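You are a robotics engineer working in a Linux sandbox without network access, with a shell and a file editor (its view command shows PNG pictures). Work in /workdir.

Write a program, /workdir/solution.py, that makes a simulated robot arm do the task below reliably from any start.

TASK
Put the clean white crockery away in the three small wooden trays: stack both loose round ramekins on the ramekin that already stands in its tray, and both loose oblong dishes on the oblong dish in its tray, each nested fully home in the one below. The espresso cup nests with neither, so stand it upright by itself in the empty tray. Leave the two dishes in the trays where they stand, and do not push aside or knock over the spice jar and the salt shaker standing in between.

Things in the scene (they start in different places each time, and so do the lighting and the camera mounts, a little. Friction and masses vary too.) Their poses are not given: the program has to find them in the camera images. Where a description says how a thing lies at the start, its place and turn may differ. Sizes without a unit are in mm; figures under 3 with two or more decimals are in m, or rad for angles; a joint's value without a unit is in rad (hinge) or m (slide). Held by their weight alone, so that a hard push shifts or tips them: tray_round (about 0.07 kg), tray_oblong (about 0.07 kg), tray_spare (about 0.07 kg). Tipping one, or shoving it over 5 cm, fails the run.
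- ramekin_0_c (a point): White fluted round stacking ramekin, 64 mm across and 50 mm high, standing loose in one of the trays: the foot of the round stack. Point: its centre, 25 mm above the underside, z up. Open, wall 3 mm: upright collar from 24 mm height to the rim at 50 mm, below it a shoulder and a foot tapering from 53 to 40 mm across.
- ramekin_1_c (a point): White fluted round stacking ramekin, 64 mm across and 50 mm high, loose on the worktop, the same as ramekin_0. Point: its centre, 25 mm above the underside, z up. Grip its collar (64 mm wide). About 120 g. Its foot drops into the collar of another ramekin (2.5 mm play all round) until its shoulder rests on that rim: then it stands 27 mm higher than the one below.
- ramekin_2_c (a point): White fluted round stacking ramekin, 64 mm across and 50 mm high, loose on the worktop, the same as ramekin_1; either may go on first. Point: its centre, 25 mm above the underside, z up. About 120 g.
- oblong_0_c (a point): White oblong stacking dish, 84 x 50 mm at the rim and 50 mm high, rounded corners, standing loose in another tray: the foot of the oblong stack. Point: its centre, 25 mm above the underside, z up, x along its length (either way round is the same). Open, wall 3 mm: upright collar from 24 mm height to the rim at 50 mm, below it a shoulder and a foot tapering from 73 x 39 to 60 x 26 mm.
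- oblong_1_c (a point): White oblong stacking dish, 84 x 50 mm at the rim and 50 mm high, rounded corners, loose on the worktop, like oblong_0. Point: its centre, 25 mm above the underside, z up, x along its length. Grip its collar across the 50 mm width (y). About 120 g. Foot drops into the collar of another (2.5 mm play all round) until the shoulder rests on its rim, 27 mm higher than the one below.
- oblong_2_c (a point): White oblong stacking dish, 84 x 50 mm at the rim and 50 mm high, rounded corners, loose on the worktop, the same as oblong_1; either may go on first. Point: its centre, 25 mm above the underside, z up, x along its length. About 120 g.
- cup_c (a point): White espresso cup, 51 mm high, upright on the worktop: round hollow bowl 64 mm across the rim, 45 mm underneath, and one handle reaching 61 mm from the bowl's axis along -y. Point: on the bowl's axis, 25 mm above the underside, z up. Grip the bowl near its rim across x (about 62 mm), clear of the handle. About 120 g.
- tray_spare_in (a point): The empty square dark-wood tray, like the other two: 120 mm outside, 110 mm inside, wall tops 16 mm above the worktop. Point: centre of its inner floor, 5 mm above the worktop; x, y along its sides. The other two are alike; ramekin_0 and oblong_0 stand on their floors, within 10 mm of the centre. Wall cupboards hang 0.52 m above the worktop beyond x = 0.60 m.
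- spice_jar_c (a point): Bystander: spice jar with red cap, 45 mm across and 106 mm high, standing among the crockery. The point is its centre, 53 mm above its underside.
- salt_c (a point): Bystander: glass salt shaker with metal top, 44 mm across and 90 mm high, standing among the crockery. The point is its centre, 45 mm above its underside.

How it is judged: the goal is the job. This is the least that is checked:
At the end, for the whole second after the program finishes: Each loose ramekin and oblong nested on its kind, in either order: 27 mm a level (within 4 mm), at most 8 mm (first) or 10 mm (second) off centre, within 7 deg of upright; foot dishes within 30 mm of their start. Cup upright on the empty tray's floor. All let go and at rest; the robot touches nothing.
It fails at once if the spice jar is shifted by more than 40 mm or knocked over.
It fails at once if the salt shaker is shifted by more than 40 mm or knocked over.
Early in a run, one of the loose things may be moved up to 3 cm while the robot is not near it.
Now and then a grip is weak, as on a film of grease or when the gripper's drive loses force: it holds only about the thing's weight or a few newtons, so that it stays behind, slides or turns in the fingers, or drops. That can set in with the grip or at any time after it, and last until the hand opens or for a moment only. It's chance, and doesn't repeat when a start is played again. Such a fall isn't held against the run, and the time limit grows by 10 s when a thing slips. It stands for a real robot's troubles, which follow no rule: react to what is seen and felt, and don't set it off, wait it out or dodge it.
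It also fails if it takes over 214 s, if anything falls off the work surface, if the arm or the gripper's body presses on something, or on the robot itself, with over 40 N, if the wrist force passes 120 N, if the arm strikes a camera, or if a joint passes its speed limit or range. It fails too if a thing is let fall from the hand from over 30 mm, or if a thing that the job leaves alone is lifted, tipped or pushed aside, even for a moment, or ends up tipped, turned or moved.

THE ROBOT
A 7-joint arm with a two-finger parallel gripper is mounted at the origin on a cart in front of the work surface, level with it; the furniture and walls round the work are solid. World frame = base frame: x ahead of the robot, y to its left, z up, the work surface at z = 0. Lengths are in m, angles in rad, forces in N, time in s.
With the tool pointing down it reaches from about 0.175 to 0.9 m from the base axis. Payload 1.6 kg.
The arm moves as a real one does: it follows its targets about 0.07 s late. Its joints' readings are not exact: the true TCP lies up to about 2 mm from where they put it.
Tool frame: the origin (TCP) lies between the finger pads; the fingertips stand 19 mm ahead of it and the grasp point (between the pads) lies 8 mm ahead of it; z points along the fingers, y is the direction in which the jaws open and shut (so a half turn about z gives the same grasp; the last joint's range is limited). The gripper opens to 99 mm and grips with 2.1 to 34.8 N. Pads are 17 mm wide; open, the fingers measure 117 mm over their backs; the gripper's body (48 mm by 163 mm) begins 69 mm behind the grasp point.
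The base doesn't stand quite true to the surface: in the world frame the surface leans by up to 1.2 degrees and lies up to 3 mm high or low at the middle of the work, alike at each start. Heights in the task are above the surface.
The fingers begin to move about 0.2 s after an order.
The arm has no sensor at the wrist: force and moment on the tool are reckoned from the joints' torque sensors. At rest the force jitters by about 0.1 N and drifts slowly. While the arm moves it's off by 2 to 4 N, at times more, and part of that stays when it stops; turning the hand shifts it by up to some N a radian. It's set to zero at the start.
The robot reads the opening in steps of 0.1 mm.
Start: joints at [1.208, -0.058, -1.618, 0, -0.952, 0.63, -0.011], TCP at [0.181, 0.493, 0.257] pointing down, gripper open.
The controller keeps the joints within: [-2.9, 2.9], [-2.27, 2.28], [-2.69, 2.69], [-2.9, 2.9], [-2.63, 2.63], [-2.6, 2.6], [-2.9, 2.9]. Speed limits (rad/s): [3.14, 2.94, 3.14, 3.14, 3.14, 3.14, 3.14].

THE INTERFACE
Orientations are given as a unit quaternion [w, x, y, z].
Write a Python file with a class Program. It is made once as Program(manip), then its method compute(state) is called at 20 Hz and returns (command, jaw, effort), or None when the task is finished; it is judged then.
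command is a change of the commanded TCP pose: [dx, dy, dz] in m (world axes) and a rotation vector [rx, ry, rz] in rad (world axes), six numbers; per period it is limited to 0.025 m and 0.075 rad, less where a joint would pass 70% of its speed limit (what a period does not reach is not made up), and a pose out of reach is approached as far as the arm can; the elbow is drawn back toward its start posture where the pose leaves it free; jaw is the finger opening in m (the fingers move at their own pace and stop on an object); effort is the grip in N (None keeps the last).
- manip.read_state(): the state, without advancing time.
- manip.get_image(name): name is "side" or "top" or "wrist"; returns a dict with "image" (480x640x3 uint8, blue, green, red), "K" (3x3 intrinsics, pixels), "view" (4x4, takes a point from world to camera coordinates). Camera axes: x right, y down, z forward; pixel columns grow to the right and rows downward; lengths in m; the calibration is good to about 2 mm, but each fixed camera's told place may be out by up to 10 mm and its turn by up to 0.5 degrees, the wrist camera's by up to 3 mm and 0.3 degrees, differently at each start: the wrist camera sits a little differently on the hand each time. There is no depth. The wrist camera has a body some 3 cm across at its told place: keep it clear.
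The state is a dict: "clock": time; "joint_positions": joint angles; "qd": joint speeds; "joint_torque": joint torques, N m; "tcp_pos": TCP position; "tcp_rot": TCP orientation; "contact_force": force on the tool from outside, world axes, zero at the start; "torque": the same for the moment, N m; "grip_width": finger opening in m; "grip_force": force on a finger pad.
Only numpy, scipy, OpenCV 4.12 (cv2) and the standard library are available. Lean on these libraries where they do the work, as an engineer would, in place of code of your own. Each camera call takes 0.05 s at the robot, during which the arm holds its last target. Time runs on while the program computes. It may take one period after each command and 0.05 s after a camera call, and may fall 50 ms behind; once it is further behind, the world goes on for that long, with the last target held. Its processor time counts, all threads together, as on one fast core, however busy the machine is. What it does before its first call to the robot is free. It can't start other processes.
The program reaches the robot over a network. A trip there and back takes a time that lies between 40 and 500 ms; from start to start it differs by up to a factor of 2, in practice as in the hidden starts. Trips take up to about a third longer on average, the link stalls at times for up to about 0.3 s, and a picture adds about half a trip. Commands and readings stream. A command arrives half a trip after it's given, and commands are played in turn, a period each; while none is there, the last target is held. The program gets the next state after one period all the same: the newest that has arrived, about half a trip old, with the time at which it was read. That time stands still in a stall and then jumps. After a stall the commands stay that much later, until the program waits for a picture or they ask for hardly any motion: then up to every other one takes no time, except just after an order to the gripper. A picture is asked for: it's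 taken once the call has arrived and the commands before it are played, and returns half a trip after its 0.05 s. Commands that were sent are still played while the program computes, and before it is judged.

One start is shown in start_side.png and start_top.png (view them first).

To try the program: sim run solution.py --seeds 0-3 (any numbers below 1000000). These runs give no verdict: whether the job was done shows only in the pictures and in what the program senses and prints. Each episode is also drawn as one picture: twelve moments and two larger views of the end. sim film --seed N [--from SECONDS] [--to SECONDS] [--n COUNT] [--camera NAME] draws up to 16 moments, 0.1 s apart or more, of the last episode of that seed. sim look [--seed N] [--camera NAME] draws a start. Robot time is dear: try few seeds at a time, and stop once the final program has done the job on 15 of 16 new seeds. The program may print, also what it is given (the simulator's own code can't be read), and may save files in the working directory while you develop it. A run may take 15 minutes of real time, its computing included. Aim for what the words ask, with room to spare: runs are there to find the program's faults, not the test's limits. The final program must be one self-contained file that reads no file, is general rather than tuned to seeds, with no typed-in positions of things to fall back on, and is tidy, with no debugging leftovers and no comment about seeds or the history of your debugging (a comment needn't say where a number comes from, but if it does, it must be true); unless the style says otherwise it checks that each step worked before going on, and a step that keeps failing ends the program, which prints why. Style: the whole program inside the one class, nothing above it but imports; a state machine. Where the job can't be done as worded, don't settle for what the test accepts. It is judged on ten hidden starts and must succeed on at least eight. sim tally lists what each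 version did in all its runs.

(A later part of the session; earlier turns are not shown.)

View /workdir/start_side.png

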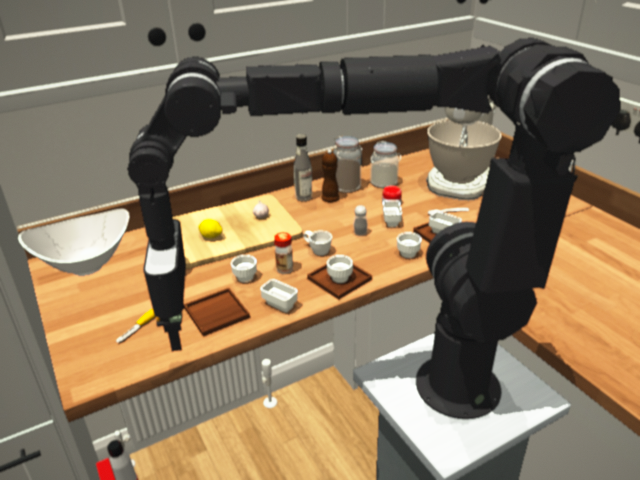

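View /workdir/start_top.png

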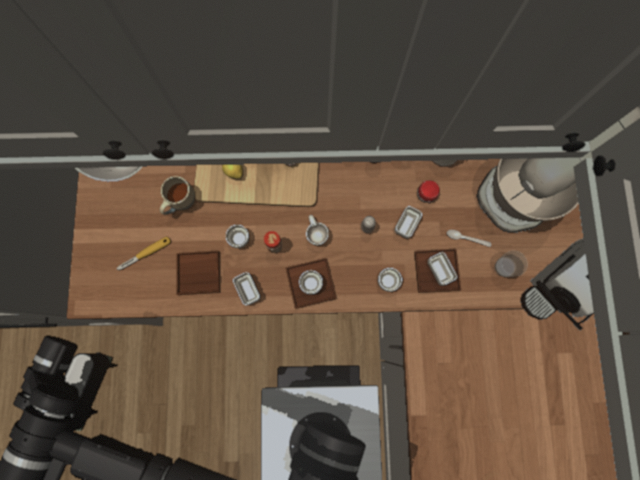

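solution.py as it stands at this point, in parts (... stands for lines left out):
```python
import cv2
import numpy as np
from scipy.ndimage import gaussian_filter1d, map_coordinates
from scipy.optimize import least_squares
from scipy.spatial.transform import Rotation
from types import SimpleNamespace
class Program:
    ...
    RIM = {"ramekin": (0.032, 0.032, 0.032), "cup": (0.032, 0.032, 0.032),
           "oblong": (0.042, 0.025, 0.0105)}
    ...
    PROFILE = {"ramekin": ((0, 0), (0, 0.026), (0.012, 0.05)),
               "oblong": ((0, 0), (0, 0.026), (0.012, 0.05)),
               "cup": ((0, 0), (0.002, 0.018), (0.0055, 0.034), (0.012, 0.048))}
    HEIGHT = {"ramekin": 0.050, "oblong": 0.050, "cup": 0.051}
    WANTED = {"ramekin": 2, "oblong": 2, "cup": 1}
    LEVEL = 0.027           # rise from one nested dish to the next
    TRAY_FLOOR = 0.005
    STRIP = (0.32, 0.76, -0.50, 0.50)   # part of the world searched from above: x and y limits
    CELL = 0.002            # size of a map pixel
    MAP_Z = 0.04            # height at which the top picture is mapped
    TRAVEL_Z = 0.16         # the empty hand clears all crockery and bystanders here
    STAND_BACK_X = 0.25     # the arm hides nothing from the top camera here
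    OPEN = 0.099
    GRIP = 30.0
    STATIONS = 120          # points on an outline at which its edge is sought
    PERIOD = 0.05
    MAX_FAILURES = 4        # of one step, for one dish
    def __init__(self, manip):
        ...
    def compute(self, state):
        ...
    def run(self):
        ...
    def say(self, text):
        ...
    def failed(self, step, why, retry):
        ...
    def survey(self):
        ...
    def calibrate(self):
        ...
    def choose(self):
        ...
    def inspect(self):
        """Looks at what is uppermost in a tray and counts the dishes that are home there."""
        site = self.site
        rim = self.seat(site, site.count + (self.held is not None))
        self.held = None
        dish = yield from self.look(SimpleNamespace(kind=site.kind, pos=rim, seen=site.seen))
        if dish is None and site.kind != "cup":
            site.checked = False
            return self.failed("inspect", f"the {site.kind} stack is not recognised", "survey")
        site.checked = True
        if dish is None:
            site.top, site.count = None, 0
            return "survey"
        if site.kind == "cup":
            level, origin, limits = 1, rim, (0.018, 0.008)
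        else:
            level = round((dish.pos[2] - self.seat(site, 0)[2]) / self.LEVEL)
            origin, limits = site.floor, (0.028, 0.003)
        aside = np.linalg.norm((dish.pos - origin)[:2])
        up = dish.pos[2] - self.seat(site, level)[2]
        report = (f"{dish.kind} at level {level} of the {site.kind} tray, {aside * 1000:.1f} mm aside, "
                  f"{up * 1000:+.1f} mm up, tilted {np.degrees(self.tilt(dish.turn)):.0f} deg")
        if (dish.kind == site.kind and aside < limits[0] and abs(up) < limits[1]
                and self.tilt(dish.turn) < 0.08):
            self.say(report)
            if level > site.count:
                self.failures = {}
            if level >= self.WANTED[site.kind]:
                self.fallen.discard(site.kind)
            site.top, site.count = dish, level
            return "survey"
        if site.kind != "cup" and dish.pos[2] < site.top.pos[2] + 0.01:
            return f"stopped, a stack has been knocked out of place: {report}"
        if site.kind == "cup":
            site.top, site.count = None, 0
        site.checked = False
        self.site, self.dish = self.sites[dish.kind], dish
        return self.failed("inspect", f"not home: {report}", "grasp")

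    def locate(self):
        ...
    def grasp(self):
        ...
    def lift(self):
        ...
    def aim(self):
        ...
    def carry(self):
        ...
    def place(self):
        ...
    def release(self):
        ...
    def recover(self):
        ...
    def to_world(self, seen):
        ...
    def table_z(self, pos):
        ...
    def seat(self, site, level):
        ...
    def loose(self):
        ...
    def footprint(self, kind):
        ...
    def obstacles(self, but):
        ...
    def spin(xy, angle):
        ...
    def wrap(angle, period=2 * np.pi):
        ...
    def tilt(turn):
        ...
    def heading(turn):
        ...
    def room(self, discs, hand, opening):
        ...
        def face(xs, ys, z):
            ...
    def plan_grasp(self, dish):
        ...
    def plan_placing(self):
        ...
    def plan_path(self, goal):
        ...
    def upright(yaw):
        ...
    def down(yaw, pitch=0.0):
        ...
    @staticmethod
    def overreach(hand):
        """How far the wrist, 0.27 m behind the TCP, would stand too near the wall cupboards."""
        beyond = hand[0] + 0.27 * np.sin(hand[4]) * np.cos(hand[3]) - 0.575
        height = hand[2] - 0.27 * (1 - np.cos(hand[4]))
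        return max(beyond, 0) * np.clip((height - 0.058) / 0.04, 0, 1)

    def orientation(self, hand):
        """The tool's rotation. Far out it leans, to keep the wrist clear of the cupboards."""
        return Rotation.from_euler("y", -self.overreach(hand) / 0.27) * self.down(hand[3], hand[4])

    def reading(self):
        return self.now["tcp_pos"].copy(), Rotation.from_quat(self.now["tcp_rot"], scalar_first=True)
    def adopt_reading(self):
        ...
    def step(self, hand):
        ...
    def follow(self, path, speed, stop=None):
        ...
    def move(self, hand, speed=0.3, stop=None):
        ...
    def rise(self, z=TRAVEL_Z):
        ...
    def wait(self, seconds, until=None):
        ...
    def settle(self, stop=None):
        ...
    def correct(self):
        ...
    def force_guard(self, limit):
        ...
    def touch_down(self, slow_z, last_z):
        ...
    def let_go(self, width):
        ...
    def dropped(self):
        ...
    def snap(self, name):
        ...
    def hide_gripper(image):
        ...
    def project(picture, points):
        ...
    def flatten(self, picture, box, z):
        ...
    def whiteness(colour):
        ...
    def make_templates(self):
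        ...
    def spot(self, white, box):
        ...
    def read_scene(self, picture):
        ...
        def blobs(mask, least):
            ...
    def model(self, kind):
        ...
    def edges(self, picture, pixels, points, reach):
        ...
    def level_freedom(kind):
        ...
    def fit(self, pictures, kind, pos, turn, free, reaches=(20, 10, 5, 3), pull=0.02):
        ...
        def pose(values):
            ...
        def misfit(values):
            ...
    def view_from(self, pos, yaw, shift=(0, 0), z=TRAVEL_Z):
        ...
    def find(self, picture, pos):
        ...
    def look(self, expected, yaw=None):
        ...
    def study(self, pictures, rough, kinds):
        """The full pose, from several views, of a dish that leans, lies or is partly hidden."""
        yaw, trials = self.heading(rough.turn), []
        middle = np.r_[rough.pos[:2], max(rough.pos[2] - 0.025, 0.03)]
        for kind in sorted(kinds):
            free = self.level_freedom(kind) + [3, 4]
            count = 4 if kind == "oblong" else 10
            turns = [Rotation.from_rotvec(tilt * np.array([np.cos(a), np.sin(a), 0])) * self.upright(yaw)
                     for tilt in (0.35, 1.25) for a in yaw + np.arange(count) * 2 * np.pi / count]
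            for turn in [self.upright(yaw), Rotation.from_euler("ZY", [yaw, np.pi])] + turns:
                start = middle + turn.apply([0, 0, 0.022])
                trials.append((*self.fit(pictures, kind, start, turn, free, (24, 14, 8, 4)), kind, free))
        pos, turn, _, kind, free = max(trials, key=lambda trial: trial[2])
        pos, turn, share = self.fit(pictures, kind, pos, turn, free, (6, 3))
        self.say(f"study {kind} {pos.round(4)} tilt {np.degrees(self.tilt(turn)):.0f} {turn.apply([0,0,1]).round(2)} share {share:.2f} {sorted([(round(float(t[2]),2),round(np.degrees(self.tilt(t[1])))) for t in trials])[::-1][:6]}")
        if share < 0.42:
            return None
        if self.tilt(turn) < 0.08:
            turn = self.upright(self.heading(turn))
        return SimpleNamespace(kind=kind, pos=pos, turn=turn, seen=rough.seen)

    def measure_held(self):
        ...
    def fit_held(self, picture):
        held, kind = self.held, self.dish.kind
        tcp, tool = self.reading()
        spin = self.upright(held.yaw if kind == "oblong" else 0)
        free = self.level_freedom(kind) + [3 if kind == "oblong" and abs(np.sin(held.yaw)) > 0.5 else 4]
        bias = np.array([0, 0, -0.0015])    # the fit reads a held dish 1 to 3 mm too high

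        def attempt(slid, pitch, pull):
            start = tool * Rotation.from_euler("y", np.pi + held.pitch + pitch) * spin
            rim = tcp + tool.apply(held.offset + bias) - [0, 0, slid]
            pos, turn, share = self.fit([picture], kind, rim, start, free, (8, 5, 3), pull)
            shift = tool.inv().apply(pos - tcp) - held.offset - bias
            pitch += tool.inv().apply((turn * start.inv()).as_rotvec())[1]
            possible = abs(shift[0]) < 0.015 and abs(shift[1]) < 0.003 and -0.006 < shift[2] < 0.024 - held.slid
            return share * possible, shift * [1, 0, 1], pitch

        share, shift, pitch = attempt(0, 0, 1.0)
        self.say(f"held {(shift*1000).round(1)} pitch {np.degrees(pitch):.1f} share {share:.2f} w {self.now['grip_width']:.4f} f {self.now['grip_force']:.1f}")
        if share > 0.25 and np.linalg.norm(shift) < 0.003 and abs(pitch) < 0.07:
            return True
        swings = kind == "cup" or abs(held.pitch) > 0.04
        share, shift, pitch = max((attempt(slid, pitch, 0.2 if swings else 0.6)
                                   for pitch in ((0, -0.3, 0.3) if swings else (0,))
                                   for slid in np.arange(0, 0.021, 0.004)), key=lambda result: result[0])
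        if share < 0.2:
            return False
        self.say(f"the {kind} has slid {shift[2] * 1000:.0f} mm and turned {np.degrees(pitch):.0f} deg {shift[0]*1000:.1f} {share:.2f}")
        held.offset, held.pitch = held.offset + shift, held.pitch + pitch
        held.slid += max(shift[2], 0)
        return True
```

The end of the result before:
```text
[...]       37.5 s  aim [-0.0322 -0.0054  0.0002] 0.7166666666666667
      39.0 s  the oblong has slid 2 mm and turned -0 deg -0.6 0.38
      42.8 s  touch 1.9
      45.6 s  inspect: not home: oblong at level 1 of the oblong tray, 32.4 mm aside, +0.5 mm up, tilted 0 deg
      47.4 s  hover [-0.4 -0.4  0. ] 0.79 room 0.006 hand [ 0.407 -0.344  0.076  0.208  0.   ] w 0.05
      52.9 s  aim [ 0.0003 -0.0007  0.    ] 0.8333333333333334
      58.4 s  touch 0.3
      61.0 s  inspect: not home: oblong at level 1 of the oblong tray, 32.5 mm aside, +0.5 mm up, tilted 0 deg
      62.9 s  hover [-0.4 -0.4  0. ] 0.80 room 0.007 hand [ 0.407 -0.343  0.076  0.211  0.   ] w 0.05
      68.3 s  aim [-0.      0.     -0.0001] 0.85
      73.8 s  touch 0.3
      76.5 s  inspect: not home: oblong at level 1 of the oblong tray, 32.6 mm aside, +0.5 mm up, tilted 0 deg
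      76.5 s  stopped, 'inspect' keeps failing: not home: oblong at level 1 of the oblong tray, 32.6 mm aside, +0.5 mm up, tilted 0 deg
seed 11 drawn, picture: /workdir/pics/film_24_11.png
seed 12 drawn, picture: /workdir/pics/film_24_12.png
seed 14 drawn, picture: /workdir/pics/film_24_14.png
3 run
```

```bash
cd /workdir; cat > ik.py <<'E'
import pickle,numpy as np,itertools
from solution import Program,Rotation as R
np.set_printoptions(precision=3,suppress=True,linewidth=170)
Ry=lambda a:R.from_rotvec([0,a,0]).as_matrix();Rz=lambda a:R.from_rotvec([0,0,a]).as_matrix()
def fk(q,s4=1,s7=1):
    p=np.array([0,0,.282]);M=Rz(q[0])@Ry(q[1]);p=p+M@[-.0011,0,.3529];M=M@Ry(-q[2]);p=p+M@[-.0149,0,.4654];j5=p
    M=M@Rz(s4*q[3])@Ry(-q[4]);p=p+M@[.0089,0,.1502];j6=p;M=M@Ry(q[5]);p=p+M@[0,0,.27];return p,M@Rz(s7*q[6]),j5,j6
log=pickle.load(open('d/r_1799222190_5297.pkl','rb'))[1]
for s4,s7 in itertools.product((1,-1),(1,-1)):
    e=[(np.linalg.norm(fk(s['joint_positions'],s4,s7)[0]-s['tcp_pos']),(R.from_matrix(fk(s['joint_positions'],s4,s7)[1]).inv()*R.from_quat(s['tcp_rot'],scalar_first=True)).magnitude()) for s,*_ in log[::20]];print(s4,s7,np.max(e,0))
for t in (31.9,40,93,110.9):
    s,h,*_=min(log,key=lambda l:abs(l[0]['clock']-t));print(h,s['joint_positions'],*fk(s['joint_positions'])[2:])
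for s,h,*_ in log[400:1400:100]: print(h,s['joint_positions'],fk(s['joint_positions'])[2])
E
python3 ik.py; sim film --seed 12 --from 57.5 --to 60.7 --n 8 --camera side
```

```text
1 1 [0.009 0.   ]
1 -1 [0.009 2.955]
-1 1 [0.469 1.452]
-1 -1 [0.469 3.129]
[ 0.447 -0.374  0.135 -1.398  0.308] [-0.815  0.364 -1.416  0.167 -0.868  0.751  0.57 ] [ 0.4   -0.424  0.53 ] [ 0.458 -0.457  0.395]
[ 0.446 -0.352  0.087 -1.35  -0.308] [-0.527  0.004 -1.914 -0.264 -0.742  0.284  0.938] [ 0.383 -0.223  0.49 ] [ 0.423 -0.279  0.357]
[ 0.526  0.234  0.087  1.563 -0.635] [ 0.002  0.159 -1.88   0.694 -0.774  0.418 -1.857] [0.477 0.001 0.434] [0.528 0.072 0.312]
[ 0.524  0.242  0.088  1.543 -0.632] [ 0.019  0.148 -1.889  0.696 -0.775  0.397 -1.827] [0.473 0.009 0.435] [0.524 0.081 0.314]
[ 0.43  -0.461  0.16   0.3    0.   ] [-0.798  0.238 -1.504  0.    -0.806  0.593 -1.096] [ 0.379 -0.389  0.561]
[ 0.447 -0.374  0.088 -1.398  0.308] [-0.814  0.41  -1.452  0.167 -0.835  0.704  0.557] [ 0.405 -0.429  0.487]
[ 0.446 -0.352  0.113 -1.35  -0.308] [-0.527 -0.009 -1.904 -0.26  -0.754  0.297  0.93 ] [ 0.382 -0.222  0.501]
[ 0.395 -0.33   0.16  -0.7    0.   ] [-0.703 -0.038 -1.792 -0.003 -0.88   0.472  0.078] [ 0.34  -0.288  0.564]
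[0.53  0.261 0.16  0.763 0.   ] [ 0.465  0.147 -1.603 -0.001 -0.833  0.558  0.181] [0.457 0.229 0.563]
[0.545 0.256 0.091 1.414 0.   ] [ 0.425  0.28  -1.63   0.001 -0.756  0.478 -0.989] [0.492 0.223 0.481]
[0.271 0.32  0.177 0.7   0.   ] [ 0.657 -0.016 -1.767 -0.    -0.889  0.504 -0.041] [0.359 0.277 0.566]
[ 0.461  0.215  0.05  -0.     0.   ] [ 0.426  0.085 -1.892 -0.001 -0.79   0.376  0.426] [0.421 0.191 0.464]
[ 0.439 -0.332  0.151 -0.     0.   ] [-0.53  -0.046 -1.853  0.    -0.876  0.458 -0.529] [ 0.378 -0.222  0.54 ]
[ 0.345 -0.08   0.171  0.     0.   ] [-0.698 -0.452 -2.079  0.001 -1.071  0.441 -0.696] [ 0.238 -0.199  0.587]
picture: /workdir/pics/part_3_12.png
```

```bash
cd /workdir; cat > ik2.py <<'E'
exec(open('ik.py').read().split('log=')[0])
from scipy.optimize import least_squares
p=Program(None);q0=np.array([1.208,-0.058,-1.618,0,-0.952,0.63,-0.011])
def ik(h):
    T=p.orientation(h).as_matrix();az=np.arctan2(h[1],h[0]);g=q0.copy();g[0]=az;g[6]=az-h[3]
    def f(q):
        P,M,*_=fk(q);return np.r_[(P-h[:3])*300,R.from_matrix(M@T.T).as_rotvec()*100,(q-q0)[1:6]]
    return least_squares(f,g,ftol=1e-4).x
def gap(h):
    q=ik(np.array(h,float));_,_,a,b=fk(q);side=np.array([-np.sin(q[0]),np.cos(q[0]),0])
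    pts=[a+s*.045*side for s in(-1,1)]+[a+(b-a)*t for t in(.5,1)]
    return min(np.hypot(max(.6-c[0],0),max(.52-c[2],0)) for c in pts),q
print(gap([0.526,0.234,0.087,1.563,-0.635]),gap([0.447,-0.374,0.135,-1.398,0.308]))
def scan():
  for z in (.05,.065,.08,.1,.16,.19): print('flat',z,[round(min(gap([x,y,z,0,0])[0] for y in (-.35,0,.3)),3) for x in (.55,.58,.61,.65)])
  for z in (.04,.09,.18):
    for t in (.3,.62): print(z,t,[round(min(gap([x,y,z,a,t*s])[0] for y in (-.33,.0) for s in (1,) for x in X),3) for X in ((.45,),(.55,)) for a in (-1.57,-.8,0,.8,1.57,)])
scan()
def over(hand):
    beyond=hand[0]+0.42*np.sin(hand[4])*np.cos(hand[3])+0.1*abs(hand[4])-0.57
    return max(beyond,0)*np.clip((hand[2]-.058)/.04,0,1)
p.overreach=over; scan()
E
time python3 ik2.py
```

```text
(np.float64(0.15311136138170495), array([ 0.002,  0.17 , -1.883,  0.695, -0.797,  0.386, -1.865])) (np.float64(0.16579159236185087), array([-0.809,  0.363, -1.425,  0.169, -0.849,  0.762,  0.574]))
flat 0.05 [np.float64(0.104), np.float64(0.088), np.float64(0.076), np.float64(0.067)]
flat 0.065 [np.float64(0.098), np.float64(0.08), np.float64(0.068), np.float64(0.06)]
flat 0.08 [np.float64(0.093), np.float64(0.075), np.float64(0.07), np.float64(0.065)]
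flat 0.1 [np.float64(0.09), np.float64(0.072), np.float64(0.078), np.float64(0.088)]
flat 0.16 [np.float64(0.087), np.float64(0.066), np.float64(0.069), np.float64(0.075)]
flat 0.19 [np.float64(0.078), np.float64(0.063), np.float64(0.066), np.float64(0.068)]
0.04 0.3 [np.float64(0.187), np.float64(0.134), np.float64(0.113), np.float64(0.133), np.float64(0.182), np.float64(0.122), np.float64(0.088), np.float64(0.081), np.float64(0.088), np.float64(0.118)]
0.04 0.62 [np.float64(0.212), np.float64(0.129), np.float64(0.112), np.float64(0.129), np.float64(0.215), np.float64(0.156), np.float64(0.12), np.float64(0.117), np.float64(0.12), np.float64(0.156)]
0.09 0.3 [np.float64(0.177), np.float64(0.118), np.float64(0.092), np.float64(0.116), np.float64(0.172), np.float64(0.1), np.float64(0.061), np.float64(0.047), np.float64(0.058), np.float64(0.094)]
0.09 0.62 [np.float64(0.194), np.float64(0.092), np.float64(0.066), np.float64(0.092), np.float64(0.194), np.float64(0.125), np.float64(0.072), np.float64(0.069), np.float64(0.072), np.float64(0.125)]
0.18 0.3 [np.float64(0.171), np.float64(0.122), np.float64(0.096), np.float64(0.119), np.float64(0.171), np.float64(0.088), np.float64(0.06), np.float64(0.059), np.float64(0.058), np.float64(0.084)]
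0.18 0.62 [np.float64(0.189), np.float64(0.07), np.float64(0.044), np.float64(0.065), np.float64(0.183), np.float64(0.105), np.float64(0.059), np.float64(0.05), np.float64(0.057), np.float64(0.098)]
flat 0.05 [np.float64(0.104), np.float64(0.088), np.float64(0.076), np.float64(0.067)]
flat 0.065 [np.float64(0.098), np.float64(0.081), np.float64(0.069), np.float64(0.06)]
flat 0.08 [np.float64(0.093), np.float64(0.077), np.float64(0.072), np.float64(0.067)]
flat 0.1 [np.float64(0.09), np.float64(0.076), np.float64(0.083), np.float64(0.093)]
flat 0.16 [np.float64(0.087), np.float64(0.07), np.float64(0.074), np.float64(0.08)]
flat 0.19 [np.float64(0.078), np.float64(0.067), np.float64(0.07), np.float64(0.073)]
0.04 0.3 [np.float64(0.187), np.float64(0.134), np.float64(0.113), np.float64(0.133), np.float64(0.182), np.float64(0.122), np.float64(0.088), np.float64(0.081), np.float64(0.088), np.float64(0.118)]
0.04 0.62 [np.float64(0.212), np.float64(0.129), np.float64(0.112), np.float64(0.129), np.float64(0.215), np.float64(0.156), np.float64(0.12), np.float64(0.117), np.float64(0.12), np.float64(0.156)]
0.09 0.3 [np.float64(0.177), np.float64(0.118), np.float64(0.116), np.float64(0.116), np.float64(0.172), np.float64(0.107), np.float64(0.115), np.float64(0.118), np.float64(0.111), np.float64(0.101)]
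0.09 0.62 [np.float64(0.194), np.float64(0.149), np.float64(0.152), np.float64(0.147), np.float64(0.194), np.float64(0.151), np.float64(0.148), np.float64(0.155), np.float64(0.14), np.float64(0.148)]
0.18 0.3 [np.float64(0.171), np.float64(0.122), np.float64(0.127), np.float64(0.119), np.float64(0.171), np.float64(0.098), np.float64(0.118), np.float64(0.127), np.float64(0.118), np.float64(0.094)]
0.18 0.62 [np.float64(0.189), np.float64(0.168), np.float64(0.183), np.float64(0.165), np.float64(0.183), np.float64(0.138), np.float64(0.167), np.float64(0.191), np.float64(0.167), np.float64(0.131)]

real	0m2.372s
user	0m2.902s
sys	0m0.044s
```

```bash
cd /workdir; python3 - <<'E'
exec(open('/workdir/ed.py').read())
import re
between('''        """How far the wrist, 0.27''',"    def orientation",'''        """How far the wrist would stand too near the wall cupboards; low down it fits under them."""
        wrist_x = hand[0] + 0.42 * np.sin(hand[4]) * np.cos(hand[3]) + 0.1 * abs(hand[4])
        return max(wrist_x - 0.56, 0) * np.clip((hand[2] - 0.058) / 0.035, 0, 1)

''')
rep('''        return Rotation.from_euler("y", -self.overreach(hand) / 0.27) * self.down(hand[3], hand[4])''',
'''        lean = self.overreach(hand) / (0.3 + 0.2 * abs(hand[4]))
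        return Rotation.from_euler("y", -lean) * self.down(hand[3], hand[4])''')
rep("site.floor, (0.028, 0.003)","site.floor, (0.03, 0.003)")
between("        if (dish.kind == site.kind and aside","        if site.kind == \"cup\":\n            site.top, site.count = None",'''        seated = dish.kind == site.kind and abs(up) < limits[1] and self.tilt(dish.turn) < 0.08
        if seated and aside < limits[0]:
            self.say(report)
            if level > site.count:
                self.failures = {}
            if level >= self.WANTED[site.kind]:
                self.fallen.discard(site.kind)
            site.top, site.count = dish, level
            return "survey"
        if site.kind != "cup" and (seated or dish.pos[2] < site.top.pos[2] + 0.01):
            return f"stopped, a stack has been knocked out of place: {report}"
''')
between("                trials.append(","        if share < 0.42",'''                trials.append((*self.fit(pictures, kind, start, turn, free, (24, 14, 8, 4)), kind, free))
        trials.sort(key=lambda trial: -trial[2])
        pos, turn, share, kind = max(((*self.fit(pictures, kind, pos, turn, free, (12, 8, 5, 3)), kind)
                                      for pos, turn, _, kind, free in trials[:5]), key=lambda trial: trial[2])
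''')
s=re.sub(r'\n *self\.say\(f"(hover|touch|look|held|aim|correct) .*','',s)
rep(' deg {shift[0]*1000:.1f} {share:.2f}")',' deg")')
save()
E
sed -i '/^def over/,$d' ik2.py; python3 ik2.py | sed 's/np.float64//g'; cat -n solution.py; awk 'length>110' solution.py
```

```text
((0.16423130558467516), array([ 0.   ,  0.138, -1.922,  0.712, -0.787,  0.351, -1.908])) ((0.16579159236185087), array([-0.809,  0.363, -1.425,  0.169, -0.849,  0.762,  0.574]))
flat 0.05 [(0.104), (0.088), (0.076), (0.067)]
flat 0.065 [(0.098), (0.082), (0.07), (0.061)]
flat 0.08 [(0.093), (0.083), (0.078), (0.073)]
flat 0.1 [(0.09), (0.084), (0.088), (0.094)]
flat 0.16 [(0.087), (0.078), (0.079), (0.081)]
flat 0.19 [(0.078), (0.072), (0.073), (0.074)]
0.04 0.3 [(0.187), (0.134), (0.113), (0.133), (0.182), (0.122), (0.088), (0.081), (0.088), (0.118)]
0.04 0.62 [(0.212), (0.129), (0.112), (0.129), (0.215), (0.156), (0.12), (0.117), (0.12), (0.156)]
0.09 0.3 [(0.177), (0.122), (0.119), (0.12), (0.172), (0.113), (0.111), (0.109), (0.107), (0.107)]
0.09 0.62 [(0.194), (0.133), (0.117), (0.132), (0.194), (0.148), (0.112), (0.096), (0.106), (0.145)]
0.18 0.3 [(0.171), (0.127), (0.126), (0.124), (0.171), (0.103), (0.105), (0.105), (0.105), (0.099)]
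0.18 0.62 [(0.189), (0.14), (0.13), (0.134), (0.183), (0.131), (0.107), (0.1), (0.102), (0.124)]
     1	import cv2
     2	import numpy as np
     3	from scipy.ndimage import gaussian_filter1d, map_coordinates
     4	from scipy.optimize import least_squares
     5	from scipy.spatial.transform import Rotation
     6	from types import SimpleNamespace
     7	
     8	
     9	class Program:
    10	    """Stacks the ramekins and oblong dishes in their trays and stands the cup in the empty one.
    11	
    12	    A state machine: each state is a generator that yields one command per period and returns
    13	    the name of the next state. A dish's pose is that of the centre of its rim. A hand pose is
    14	    [x, y, z, yaw, pitch] with the fingers down; at yaw 0 the camera is on the side of +x.
    15	    """
    16	
    17	    # Rim of each kind: half length, half width, corner radius.
    18	    RIM = {"ramekin": (0.032, 0.032, 0.032), "cup": (0.032, 0.032, 0.032),
    19	           "oblong": (0.042, 0.025, 0.0105)}
    20	    # Outer wall of each kind: how far inside the rim it is at a depth below it.
    21	    PROFILE = {"ramekin": ((0, 0), (0, 0.026), (0.012, 0.05)),
    22	               "oblong": ((0, 0), (0, 0.026), (0.012, 0.05)),
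    23	               "cup": ((0, 0), (0.002, 0.018), (0.0055, 0.034), (0.012, 0.048))}
    24	    HEIGHT = {"ramekin": 0.050, "oblong": 0.050, "cup": 0.051}
    25	    WANTED = {"ramekin": 2, "oblong": 2, "cup": 1}
    26	    LEVEL = 0.027           # rise from one nested dish to the next
    27	    TRAY_FLOOR = 0.005
    28	    STRIP = (0.32, 0.76, -0.50, 0.50)   # part of the world searched from above: x and y limits
    29	    CELL = 0.002            # size of a map pixel
    30	    MAP_Z = 0.04            # height at which the top picture is mapped
    31	    TRAVEL_Z = 0.16         # the empty hand clears all crockery and bystanders here
    32	    STAND_BACK_X = 0.25     # the arm hides nothing from the top camera here
    33	    OPEN = 0.099
    34	    GRIP = 30.0
    35	    STATIONS = 120          # points on an outline at which its edge is sought
    36	    PERIOD = 0.05
    37	    MAX_FAILURES = 4        # of one step, for one dish
    38	
    39	    def __init__(self, manip):
    40	        cv2.setNumThreads(1)
    41	        self.manip = manip
    42	        self.states = {"survey": self.survey, "calibrate": self.calibrate, "choose": self.choose,
    43	                       "inspect": self.inspect, "locate": self.locate, "grasp": self.grasp,
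    44	                       "lift": self.lift, "aim": self.aim, "carry": self.carry, "place": self.place,
    45	                       "release": self.release, "recover": self.recover}
    46	        self.machine = self.run()
    47	        self.templates = self.make_templates()
    48	        self.now = None                     # latest robot state
    49	        self.hand = None                    # commanded hand pose
    50	        self.sent = None                    # commanded TCP position and rotation
    51	        self.jaw = self.OPEN
    52	        self.mount_error = np.zeros(3)      # of the wrist camera, in the tool frame
    53	        self.sightings = []                 # (place in the top picture, rim centre seen from close)
    54	        self.ground = []                    # measured points of the worktop
    55	        self.sites = {}                     # where each kind goes
    56	        self.dishes, self.clutter = [], []  # as last seen from above
    57	        self.site = self.dish = self.held = None
    58	        self.fallen = set()                 # unfinished kinds of which a dish has fallen
    59	        self.failures = {}
    60	
    61	    # ------------------------------------------------------------------ state machine
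    62	
    63	    def compute(self, state):
    64	        self.now = state
    65	        command = next(self.machine, None)
    66	        return None if command is None else (command, self.jaw, self.GRIP)
    67	
    68	    def run(self):
    69	        self.adopt_reading()
    70	        name = "survey"
    71	        while name in self.states:
    72	            name = yield from self.states[name]()
    73	        yield from self.settle()
    74	        self.say(name)
    75	
    76	    def say(self, text):
    77	        print(f"{self.now['clock']:6.1f} s  {text}")
    78	
    79	    def failed(self, step, why, retry):
    80	        """Counts a failure; gives the state to try again from, or the reason to stop."""
    81	        self.failures[step] = self.failures.get(step, 0) + 1
    82	        self.say(f"{step}: {why}")
    83	        if self.failures[step] >= self.MAX_FAILURES:
    84	            return f"stopped, '{step}' keeps failing: {why}"
    85	        return retry
    86	
    87	    def survey(self):
    88	        """Stands back and maps the scene with the top camera."""
    89	        if self.hand[0] > self.STAND_BACK_X:
    90	            yield from self.rise()
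    91	            y = np.copysign(np.clip(abs(self.hand[1]), 0.18, 0.32), self.hand[1])
    92	            yield from self.move([self.STAND_BACK_X, y, self.TRAVEL_Z + 0.02,
    93	                                  np.clip(self.hand[3], -1.0, 1.0), 0], speed=0.4)
    94	        picture = yield from self.snap("top")
    95	        self.dishes, self.clutter, trays = self.read_scene(picture)
    96	        if self.sites:
    97	            return "choose"
    98	        sites = {}
    99	        for xy in trays:
   100	            inside = [d for d in self.dishes if np.linalg.norm(d.seen - xy) < 0.035]
   101	            top = inside[0] if inside else None
   102	            kind = top.kind if top else "cup"
   103	            sites[kind] = SimpleNamespace(kind=kind, seen=xy, top=top, floor=None,
   104	                                          count=0, checked=top is None)
   105	        if len(trays) != 3 or len(sites) != 3:
   106	            return self.failed("survey", "the three trays are not all recognised", "survey")
   107	        self.sites = sites
   108	        return "calibrate"
   109	
   110	    def calibrate(self):
   111	        """Measures both foot dishes; the first from two sides, which shows the camera's mount error."""
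   112	        first, second = sorted((s for s in self.sites.values() if s.top), key=lambda s: -s.seen[1])
   113	        views = []
   114	        for yaw in (1.0, -0.8):
   115	            dish = yield from self.look(views[0][0] if views else first.top, yaw)
   116	            if dish is None:
   117	                self.sites = {}
   118	                return self.failed("calibrate", f"no {first.kind} in its tray", "survey")
   119	            views.append((dish, self.sent[1].as_matrix()))
   120	        (a, turn_a), (b, turn_b) = views
   121	        error = np.linalg.solve((turn_a - turn_b)[:2, :2], (b.pos - a.pos)[:2])
   122	        if np.linalg.norm(error) > 0.008:
   123	            return self.failed("calibrate", "the two views disagree", "calibrate")
   124	        self.mount_error[:2] += error
   125	        b.pos[:2] += turn_b[:2, :2] @ error
   126	        other = yield from self.look(second.top)
   127	        if other is None:
   128	            self.sites = {}
   129	            return self.failed("calibrate", f"no {second.kind} in its tray", "survey")
   130	        for site, dish in ((first, b), (second, other)):
   131	            self.sightings.append((site.top.seen, dish.pos))
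   132	            site.top, site.checked = dish, True
   133	            site.floor = dish.pos - [0, 0, self.HEIGHT[site.kind]]
   134	            self.ground.append(site.floor - [0, 0, self.TRAY_FLOOR])
   135	        return "survey"
   136	
   137	    def choose(self):
   138	        """Picks the next job. The middle tray is filled last, as dishes are carried across it."""
   139	        yield from self.wait(self.PERIOD)
   140	        for site in self.sites.values():
   141	            if not site.checked:
   142	                self.site = site
   143	                return "inspect"
   144	        todo = [s for s in self.sites.values() if s.count < self.WANTED[s.kind]]
   145	        if not todo:
   146	            return "done: everything is put away"
   147	        middle = sorted(self.sites.values(), key=lambda s: s.seen[1])[1]
   148	        loose = self.loose()
   149	        # A dish that has fallen over may look like another kind from above.
   150	        jobs = ([(s, d) for s in todo for d in loose if d.kind == s.kind]
   151	                or [(s, d) for s in todo for d in loose if s.kind in self.fallen])
   152	        if not jobs:
   153	            for site in todo:
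   154	                site.checked = False
   155	            return self.failed("choose", f"no loose {todo[0].kind} in sight", "survey")
   156	        self.site, self.dish = min(jobs, key=lambda job: (
   157	            self.plan_grasp(job[1]).room < 0.004, job[0] is middle, abs(job[0].seen[1] - job[1].seen[1])))
   158	        return "locate"
   159	
   160	    def inspect(self):
   161	        """Looks at what is uppermost in a tray and counts the dishes that are home there."""
   162	        site = self.site
   163	        rim = self.seat(site, site.count + (self.held is not None))
   164	        self.held = None
   165	        dish = yield from self.look(SimpleNamespace(kind=site.kind, pos=rim, seen=site.seen))
   166	        if dish is None and site.kind != "cup":
   167	            site.checked = False
   168	            return self.failed("inspect", f"the {site.kind} stack is not recognised", "survey")
   169	        site.checked = True
   170	        if dish is None:
   171	            site.top, site.count = None, 0
   172	            return "survey"
   173	        if site.kind == "cup":
   174	            level, origin, limits = 1, rim, (0.018, 0.008)
   175	        else:
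   176	            level = round((dish.pos[2] - self.seat(site, 0)[2]) / self.LEVEL)
   177	            origin, limits = site.floor, (0.03, 0.003)
   178	        aside = np.linalg.norm((dish.pos - origin)[:2])
   179	        up = dish.pos[2] - self.seat(site, level)[2]
   180	        report = (f"{dish.kind} at level {level} of the {site.kind} tray, {aside * 1000:.1f} mm aside, "
   181	                  f"{up * 1000:+.1f} mm up, tilted {np.degrees(self.tilt(dish.turn)):.0f} deg")
   182	        seated = dish.kind == site.kind and abs(up) < limits[1] and self.tilt(dish.turn) < 0.08
   183	        if seated and aside < limits[0]:
   184	            self.say(report)
   185	            if level > site.count:
   186	                self.failures = {}
   187	            if level >= self.WANTED[site.kind]:
   188	                self.fallen.discard(site.kind)
   189	            site.top, site.count = dish, level
   190	            return "survey"
   191	        if site.kind != "cup" and (seated or dish.pos[2] < site.top.pos[2] + 0.01):
   192	            return f"stopped, a stack has been knocked out of place: {report}"
   193	        if site.kind == "cup":
   194	            site.top, site.count = None, 0
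   195	        site.checked = False
   196	        self.site, self.dish = self.sites[dish.kind], dish
   197	        return self.failed("inspect", f"not home: {report}", "grasp")
   198	
   199	    def locate(self):
   200	        """Measures the chosen dish from close above."""
   201	        dish = yield from self.look(self.dish)
   202	        if dish is None:
   203	            return self.failed("locate", f"the {self.dish.kind} is not recognised from close", "survey")
   204	        foot = dish.pos - [0, 0, self.HEIGHT[dish.kind]]
   205	        if self.tilt(dish.turn) < 0.01 and abs(foot[2] - self.table_z(foot)) < 0.004:
   206	            if np.linalg.norm(dish.pos[:2] - self.to_world(dish.seen)) < 0.008:
   207	                self.ground.append(foot)
   208	                self.sightings.append((dish.seen, dish.pos))
   209	        self.site, self.dish = self.sites[dish.kind], dish
   210	        return "grasp"
   211	
   212	    def grasp(self):
   213	        """Sees from just above that the dish is still there, then closes the fingers on its collar."""
   214	        dish = self.dish
   215	        # Upside down, a dish has the outline of an upright one sunk half into the worktop.
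   216	        tilt, height = self.tilt(dish.turn), dish.pos[2] - self.table_z(dish.pos)
   217	        if tilt > 1.85 or (tilt < 0.5 and height < 0.038):
   218	            return f"stopped, the {dish.kind} lies upside down and the hand cannot right it"
   219	        plan = self.plan_grasp(dish)
   220	        if plan.room < 0:
   221	            return self.failed("grasp", f"no room for the hand round the {dish.kind}", "survey")
   222	        self.jaw = min(plan.width + 0.014 + np.clip(plan.room, 0, 0.014), self.OPEN)
   223	        yield from self.move([*plan.hand[:2], self.TRAVEL_Z, *plan.hand[3:]])
   224	        yield from self.move(plan.hand + [0, 0, 0.047, 0, 0], speed=0.2)
   225	        picture = yield from self.snap("wrist")
   226	        pos, _, share = self.fit([picture], dish.kind, dish.pos, dish.turn, [0, 1], pull=0.2)
   227	        if share < 0.25 or np.linalg.norm(pos - dish.pos) > 0.005:
   228	            return self.failed("grasp", f"the {dish.kind} has moved", "locate")
   229	        yield from self.correct()
   230	        blocked = self.force_guard(12)
   231	        if (yield from self.move(plan.hand, speed=0.08, stop=blocked)) or (yield from self.settle(blocked)):
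   232	            return self.failed("grasp", "the fingers met something", "survey")
   233	        self.jaw = 0.0
   234	        yield from self.wait(2.0, lambda: self.now["grip_force"] > 0.7 * self.GRIP)
   235	        yield from self.wait(0.15)
   236	        width, force = self.now["grip_width"], self.now["grip_force"]
   237	        if abs(width - plan.width) > 0.006 or force < 0.5 * self.GRIP:
   238	            yield from self.let_go(max(width, plan.width))
   239	            return self.failed("grasp", f"poor grip ({width * 1000:.0f} mm, {force:.0f} N)", "locate")
< truncated lines 253-707 >
...E)[0]
   695	
   696	        # Dark wood is redder than the worktop; a shadow is not.
   697	        colour = cv2.GaussianBlur(self.flatten(picture, box, 0.012), (0, 0), 1)
   698	        ratio = colour[..., 1] / (colour[..., 2] + 1)
   699	        dark = (ratio < np.median(ratio) - 0.05) & (colour[..., 2] < 0.85 * np.median(colour[..., 2]))
   700	        trays = []
   701	        for contour in blobs(dark, 0.006):
   702	            centre, sides, _ = cv2.minAreaRect(contour)
   703	            if all(0.1 < side * self.CELL < 0.14 for side in sides):
   704	                trays.append(place(centre))
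   705	
   706	        colour = self.flatten(picture, box, self.MAP_Z)
   707	        white = self.whiteness(colour)
   708	        rest = (white > 0.3).astype(np.uint8)
   709	        _, labels, stats, _ = cv2.connectedComponentsWithStats(rest)
   710	        dishes = []
   711	        for dish in self.spot(white, box):      # not the dull furniture, nor part of something big
   712	            row, column = np.round((dish.seen - origin) / self.CELL).astype(int)
   713	            patch = colour[max(row - 12, 0):row + 13, max(column - 12, 0):column + 13, 0]
   714	            bright = np.percentile(patch, 90) > 1.8 * np.median(colour[..., 0])
   715	            if bright and stats[labels[row, column], cv2.CC_STAT_AREA] * self.CELL ** 2 < 0.013:
   716	                dishes.append(dish)
   717	        for dish in dishes:
   718	            shape = self.footprint(dish.kind)
   719	            for xy, r in zip(dish.seen + self.spin(shape[:, :2], self.heading(dish.turn)), shape[:, 2]):
   720	                row, column = np.round((xy - origin) / self.CELL).astype(int)
   721	                cv2.circle(rest, (int(column), int(row)), round((r + 0.004) / self.CELL), 0, -1)
   722	        front = min([xy[0] for xy in trays], default=box[0]) - 0.04
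   723	        rest[:max(round((front - box[0]) / self.CELL), 0)] = 0
   724	        clutter = []
   725	        for contour in blobs(rest, 0.006):
   726	            centre, radius = cv2.minEnclosingCircle(contour)
   727	            radius, area = radius * self.CELL, cv2.contourArea(contour) * self.CELL ** 2
   728	            if area < 0.0004 or area / (2 * radius) < 0.018:    # specks and flat cutlery
   729	                continue
   730	            if radius < 0.04:                                   # the salt shaker
   731	                clutter.append(np.r_[place(centre), max(radius - 0.004, 0.023), 0.09])
   732	            else:                                               # a mug, or something bigger and tall
   733	                whole = contour.min() > 0 and (contour.max((0, 1)) < np.array(rest.shape[::-1]) - 1).all()
   734	                height = 0.10 if whole and radius < 0.075 else 0.18
   735	                clutter += [np.r_[place(p), 0.004, height] for p in contour[::6, 0]]
   736	
   737	        colour = self.flatten(picture, box, 0.1)
   738	        red = (colour[..., 1] < 0.55 * colour[..., 2]) & (colour[..., 2] > 0.7 * np.median(colour[..., 2]))
   739	        red = cv2.morphologyEx(red.astype(np.uint8), cv2.MORPH_CLOSE, np.ones((9, 9)))
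   740	        for contour in blobs(red, 0.02):
   741	            centre, radius = cv2.minEnclosingCircle(contour)
   742	            clutter.append(np.r_[place(centre), max(radius * self.CELL, 0.023), 0.106])
   743	        return dishes, clutter, trays
   744	
   745	    def model(self, kind):
   746	        """Points whose convex hull has the dish's outline, from the rim's centre."""
   747	        angles = (np.arange(96) + 0.5) * np.pi / 48
   748	        rays = np.c_[np.cos(angles), np.sin(angles)]
   749	        a, b, r = self.RIM[kind]
   750	        return np.vstack([np.c_[np.sign(rays) * [a - r, b - r] + (r - inset) * rays, np.full(96, -depth)]
   751	                          for inset, depth in self.PROFILE[kind]])
   752	
   753	    def edges(self, picture, pixels, points, reach):
   754	        """Steps from white to wood near the outline of a model's projected points.
   755	
   756	        Gives the steps, the outline's normals there and the model points that belong to them.
   757	        """
   758	        hull = cv2.convexHull(pixels.astype(np.float32), returnPoints=False)[:, 0]
   759	        hull = np.c_[pixels, points][np.r_[hull, hull[0]]]
   760	        along = np.r_[0, np.cumsum(np.linalg.norm(np.diff(hull[:, :2], axis=0), axis=1))]
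   761	        stations = np.linspace(0, along[-1], self.STATIONS, endpoint=False)
   762	        outline, points = np.hsplit(np.column_stack([np.interp(stations, along, c) for c in hull.T]), [2])
   763	        normals = self.spin(np.roll(outline, -1, 0) - np.roll(outline, 1, 0), -np.pi / 2)
   764	        normals /= np.linalg.norm(normals, axis=1)[:, None]
   765	        offsets = np.arange(-reach - 3, reach + 3.1, 0.5)
   766	        samples = (outline[:, None] + offsets[:, None] * normals[:, None]).astype(np.float32)
   767	        colour = cv2.remap(picture["image"], samples, None, cv2.INTER_LINEAR).astype(np.float32)
   768	        white = self.whiteness(colour) > 0.5
   769	        wood = (colour[..., 0] < 0.7 * colour[..., 2]) & (colour[..., 2] > 25) & ~white
   770	        steps = white[:, :-11] & white[:, 5:-6] & ~white[:, 6:-5] & wood[:, 11:]
   771	        rows = np.flatnonzero(steps.any(1))
   772	        first = np.where(steps, np.abs(offsets[5:-6]), np.inf).argmin(1)[rows] + 1
   773	        # This mix is near 0 on wood of any brightness, so it places the step to a part of a pixel.
   774	        mix = (colour[..., 0] - 0.48 * colour[..., 2])[rows[:, None], first[:, None] + np.arange(10)]
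   775	        cover = np.clip((mix - mix[:, -1:]) / np.maximum(mix[:, :1] - mix[:, -1:], 1), 0, 1)
   776	        distance = offsets[first] + 0.5 * (cover.sum(1) - 0.5)
   777	        return outline[rows] + distance[:, None] * normals[rows], normals[rows], points[rows]
   778	
   779	    @staticmethod
   780	    def level_freedom(kind):
   781	        """What the outline of an upright dish tells: its place, and its yaw unless it is round."""
   782	        return [0, 1, 2, 5] if kind == "oblong" else [0, 1, 2]
   783	
   784	    def fit(self, pictures, kind, pos, turn, free, reaches=(20, 10, 5, 3), pull=0.02):
   785	        """Fits a dish's outline. Free are some of [x, y, z, roll, pitch, yaw] in its own frame.
   786	
   787	        Gives its position, its rotation and the share of the outline that agrees with the pictures.
   788	        """
   789	        model, unit = self.model(kind), np.array([0.001] * 3 + [0.03] * 3)
   790	
   791	        def pose(values):
   792	            change = np.zeros(6)
   793	            change[free] = values * unit[free]
   794	            return pos + turn.apply(change[:3]), turn * Rotation.from_rotvec(change[3:])
   795	
   796	        def misfit(values):
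   797	            centre, rotation = pose(values)
   798	            return np.concatenate([np.sum((steps - self.project(p, centre + rotation.apply(points))) * normals, 1)
   799	                                   for p, (steps, normals, points) in zip(pictures, matches)] + [pull * values])
   800	
   801	        values = np.zeros(len(free))
   802	        for reach in reaches:
   803	            centre, rotation = pose(values)
   804	            matches = [self.edges(p, self.project(p, centre + rotation.apply(model)), model, reach)
   805	                       for p in pictures]
   806	            if min(len(steps) for steps, _, _ in matches) < 12:
   807	                return pos, turn, 0.0
   808	            values = least_squares(misfit, values, loss="cauchy", f_scale=reach / 5, ftol=1e-3, max_nfev=12).x
   809	        agreeing = np.sum(np.abs(misfit(values)[:-len(free)]) < 1.3)
   810	        return *pose(values), agreeing / (self.STATIONS * len(pictures))
   811	
   812	    def view_from(self, pos, yaw, shift=(0, 0), z=TRAVEL_Z):
   813	        """A wrist picture from nearly straight above pos, or shifted from there in the hand's frame."""
   814	        yield from self.rise(z)
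   815	        if self.held is None:
   816	            self.jaw = self.OPEN
   817	        xy = pos[:2] - self.spin(np.array([0.055, 0.015]) - shift, yaw)
   818	        yield from self.move([*xy, z, yaw, 0], speed=0.4)
   819	        return (yield from self.snap("wrist"))
   820	
   821	    def find(self, picture, pos):
   822	        """The dish nearest to pos in a wrist picture, roughly; it may be a level higher or lower."""
   823	        box = (pos[0] - 0.12, pos[0] + 0.12, pos[1] - 0.12, pos[1] + 0.12)
   824	        away = lambda dish: np.linalg.norm((dish.pos - pos)[:2])
   825	        best = None
   826	        for z in pos[2] + np.array([0, -1, 1]) * self.LEVEL:
   827	            dish = min(self.spot(self.whiteness(self.flatten(picture, box, z)), box), key=away, default=None)
   828	            if dish and away(dish) < 0.05 and (best is None or dish.score > best.score):
   829	                best, dish.pos[2] = dish, z
   830	            if best and best.score > 0.85:
   831	                break
   832	        return best
   833	
   834	    def look(self, expected, yaw=None):
   835	        """Brings the wrist camera over a dish and measures it; None if it is not there."""
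   836	        yaw = np.clip(self.hand[3], -0.7, 0.7) if yaw is None else yaw
   837	        pos, kinds = expected.pos, {expected.kind} | self.fallen
   838	        for _ in range(2):
   839	            picture = yield from self.view_from(pos, yaw)
   840	            dish = self.find(picture, pos)
   841	            if dish is None:
   842	                return None
   843	            dish.seen = expected.seen
   844	            dish.pos, dish.turn, share = self.fit([picture], dish.kind, dish.pos, dish.turn,
   845	                                                  self.level_freedom(dish.kind))
   846	            if np.linalg.norm((dish.pos - pos)[:2]) < 0.018:
   847	                break
   848	            pos = dish.pos
   849	        if dish.kind in kinds and share > (0.78 if dish.kind == "cup" else 0.86):
   850	            return dish
   851	        pictures = [picture]
   852	        for shift in ((0.06, 0), (0.01, -0.07), (0.01, 0.05)):
   853	            pictures.append((yield from self.view_from(dish.pos, yaw, shift)))
   854	        return self.study(pictures, dish, kinds)
   855	
   856	    def study(self, pictures, rough, kinds):
   857	        """The full pose, from several views, of a dish that leans, lies or is partly hidden."""
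   858	        yaw, trials = self.heading(rough.turn), []
   859	        middle = np.r_[rough.pos[:2], max(rough.pos[2] - 0.025, 0.03)]
   860	        for kind in sorted(kinds):
   861	            free = self.level_freedom(kind) + [3, 4]
   862	            count = 4 if kind == "oblong" else 10
   863	            turns = [Rotation.from_rotvec(tilt * np.array([np.cos(a), np.sin(a), 0])) * self.upright(yaw)
   864	                     for tilt in (0.35, 1.25) for a in yaw + np.arange(count) * 2 * np.pi / count]
   865	            for turn in [self.upright(yaw), Rotation.from_euler("ZY", [yaw, np.pi])] + turns:
   866	                start = middle + turn.apply([0, 0, 0.022])
   867	                trials.append((*self.fit(pictures, kind, start, turn, free, (24, 14, 8, 4)), kind, free))
   868	        trials.sort(key=lambda trial: -trial[2])
   869	        pos, turn, share, kind = max(((*self.fit(pictures, kind, pos, turn, free, (12, 8, 5, 3)), kind)
   870	                                      for pos, turn, _, kind, free in trials[:5]), key=lambda trial: trial[2])
   871	        if share < 0.42:
   872	            return None
   873	        if self.tilt(turn) < 0.08:
   874	            turn = self.upright(self.heading(turn))
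   875	        return SimpleNamespace(kind=kind, pos=pos, turn=turn, seen=rough.seen)
   876	
   877	    def measure_held(self):
   878	        """Updates the dish's pose in the hand from a wrist picture; False if it is not made out."""
   879	        picture = yield from self.snap("wrist")
   880	        return not self.dropped() and self.fit_held(picture)
   881	
   882	    def fit_held(self, picture):
   883	        held, kind = self.held, self.dish.kind
   884	        tcp, tool = self.reading()
   885	        spin = self.upright(held.yaw if kind == "oblong" else 0)
   886	        free = self.level_freedom(kind) + [3 if kind == "oblong" and abs(np.sin(held.yaw)) > 0.5 else 4]
   887	        bias = np.array([0, 0, -0.0015])    # the fit reads a held dish 1 to 3 mm too high
   888	
   889	        def attempt(slid, pitch, pull):
   890	            start = tool * Rotation.from_euler("y", np.pi + held.pitch + pitch) * spin
   891	            rim = tcp + tool.apply(held.offset + bias) - [0, 0, slid]
   892	            pos, turn, share = self.fit([picture], kind, rim, start, free, (8, 5, 3), pull)
   893	            shift = tool.inv().apply(pos - tcp) - held.offset - bias
   894	            pitch += tool.inv().apply((turn * start.inv()).as_rotvec())[1]
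   895	            possible = abs(shift[0]) < 0.015 and abs(shift[1]) < 0.003 and -0.006 < shift[2] < 0.024 - held.slid
   896	            return share * possible, shift * [1, 0, 1], pitch
   897	
   898	        share, shift, pitch = attempt(0, 0, 1.0)
   899	        if share > 0.25 and np.linalg.norm(shift) < 0.003 and abs(pitch) < 0.07:
   900	            return True
   901	        swings = kind == "cup" or abs(held.pitch) > 0.04
   902	        share, shift, pitch = max((attempt(slid, pitch, 0.2 if swings else 0.6)
   903	                                   for pitch in ((0, -0.3, 0.3) if swings else (0,))
   904	                                   for slid in np.arange(0, 0.021, 0.004)), key=lambda result: result[0])
   905	        if share < 0.2:
   906	            return False
   907	        self.say(f"the {kind} has slid {shift[2] * 1000:.0f} mm and turned {np.degrees(pitch):.0f} deg")
   908	        held.offset, held.pitch = held.offset + shift, held.pitch + pitch
   909	        held.slid += max(shift[2], 0)
   910	        return True
            top.pos, top.turn, share = self.fit([picture], top.kind, top.pos, top.turn, self.level_freedom(top.kind))
            return self.failed("place", f"the {self.dish.kind} is borne {(z - goal[2]) * 1000:.0f} mm early", "aim")
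        hands = [np.r_[rim - self.down(yaw, -held.pitch).apply(held.offset), yaw, -held.pitch] for yaw in yaws]
                ring = lambda r: map_coordinates(white, np.array(cell)[:, None] + rays * r / self.CELL, order=1)
            return np.concatenate([np.sum((steps - self.project(p, centre + rotation.apply(points))) * normals, 1)
                                   for p, (steps, normals, points) in zip(pictures, matches)] + [pull * values])
            possible = abs(shift[0]) < 0.015 and abs(shift[1]) < 0.003 and -0.006 < shift[2] < 0.024 - held.slid
```

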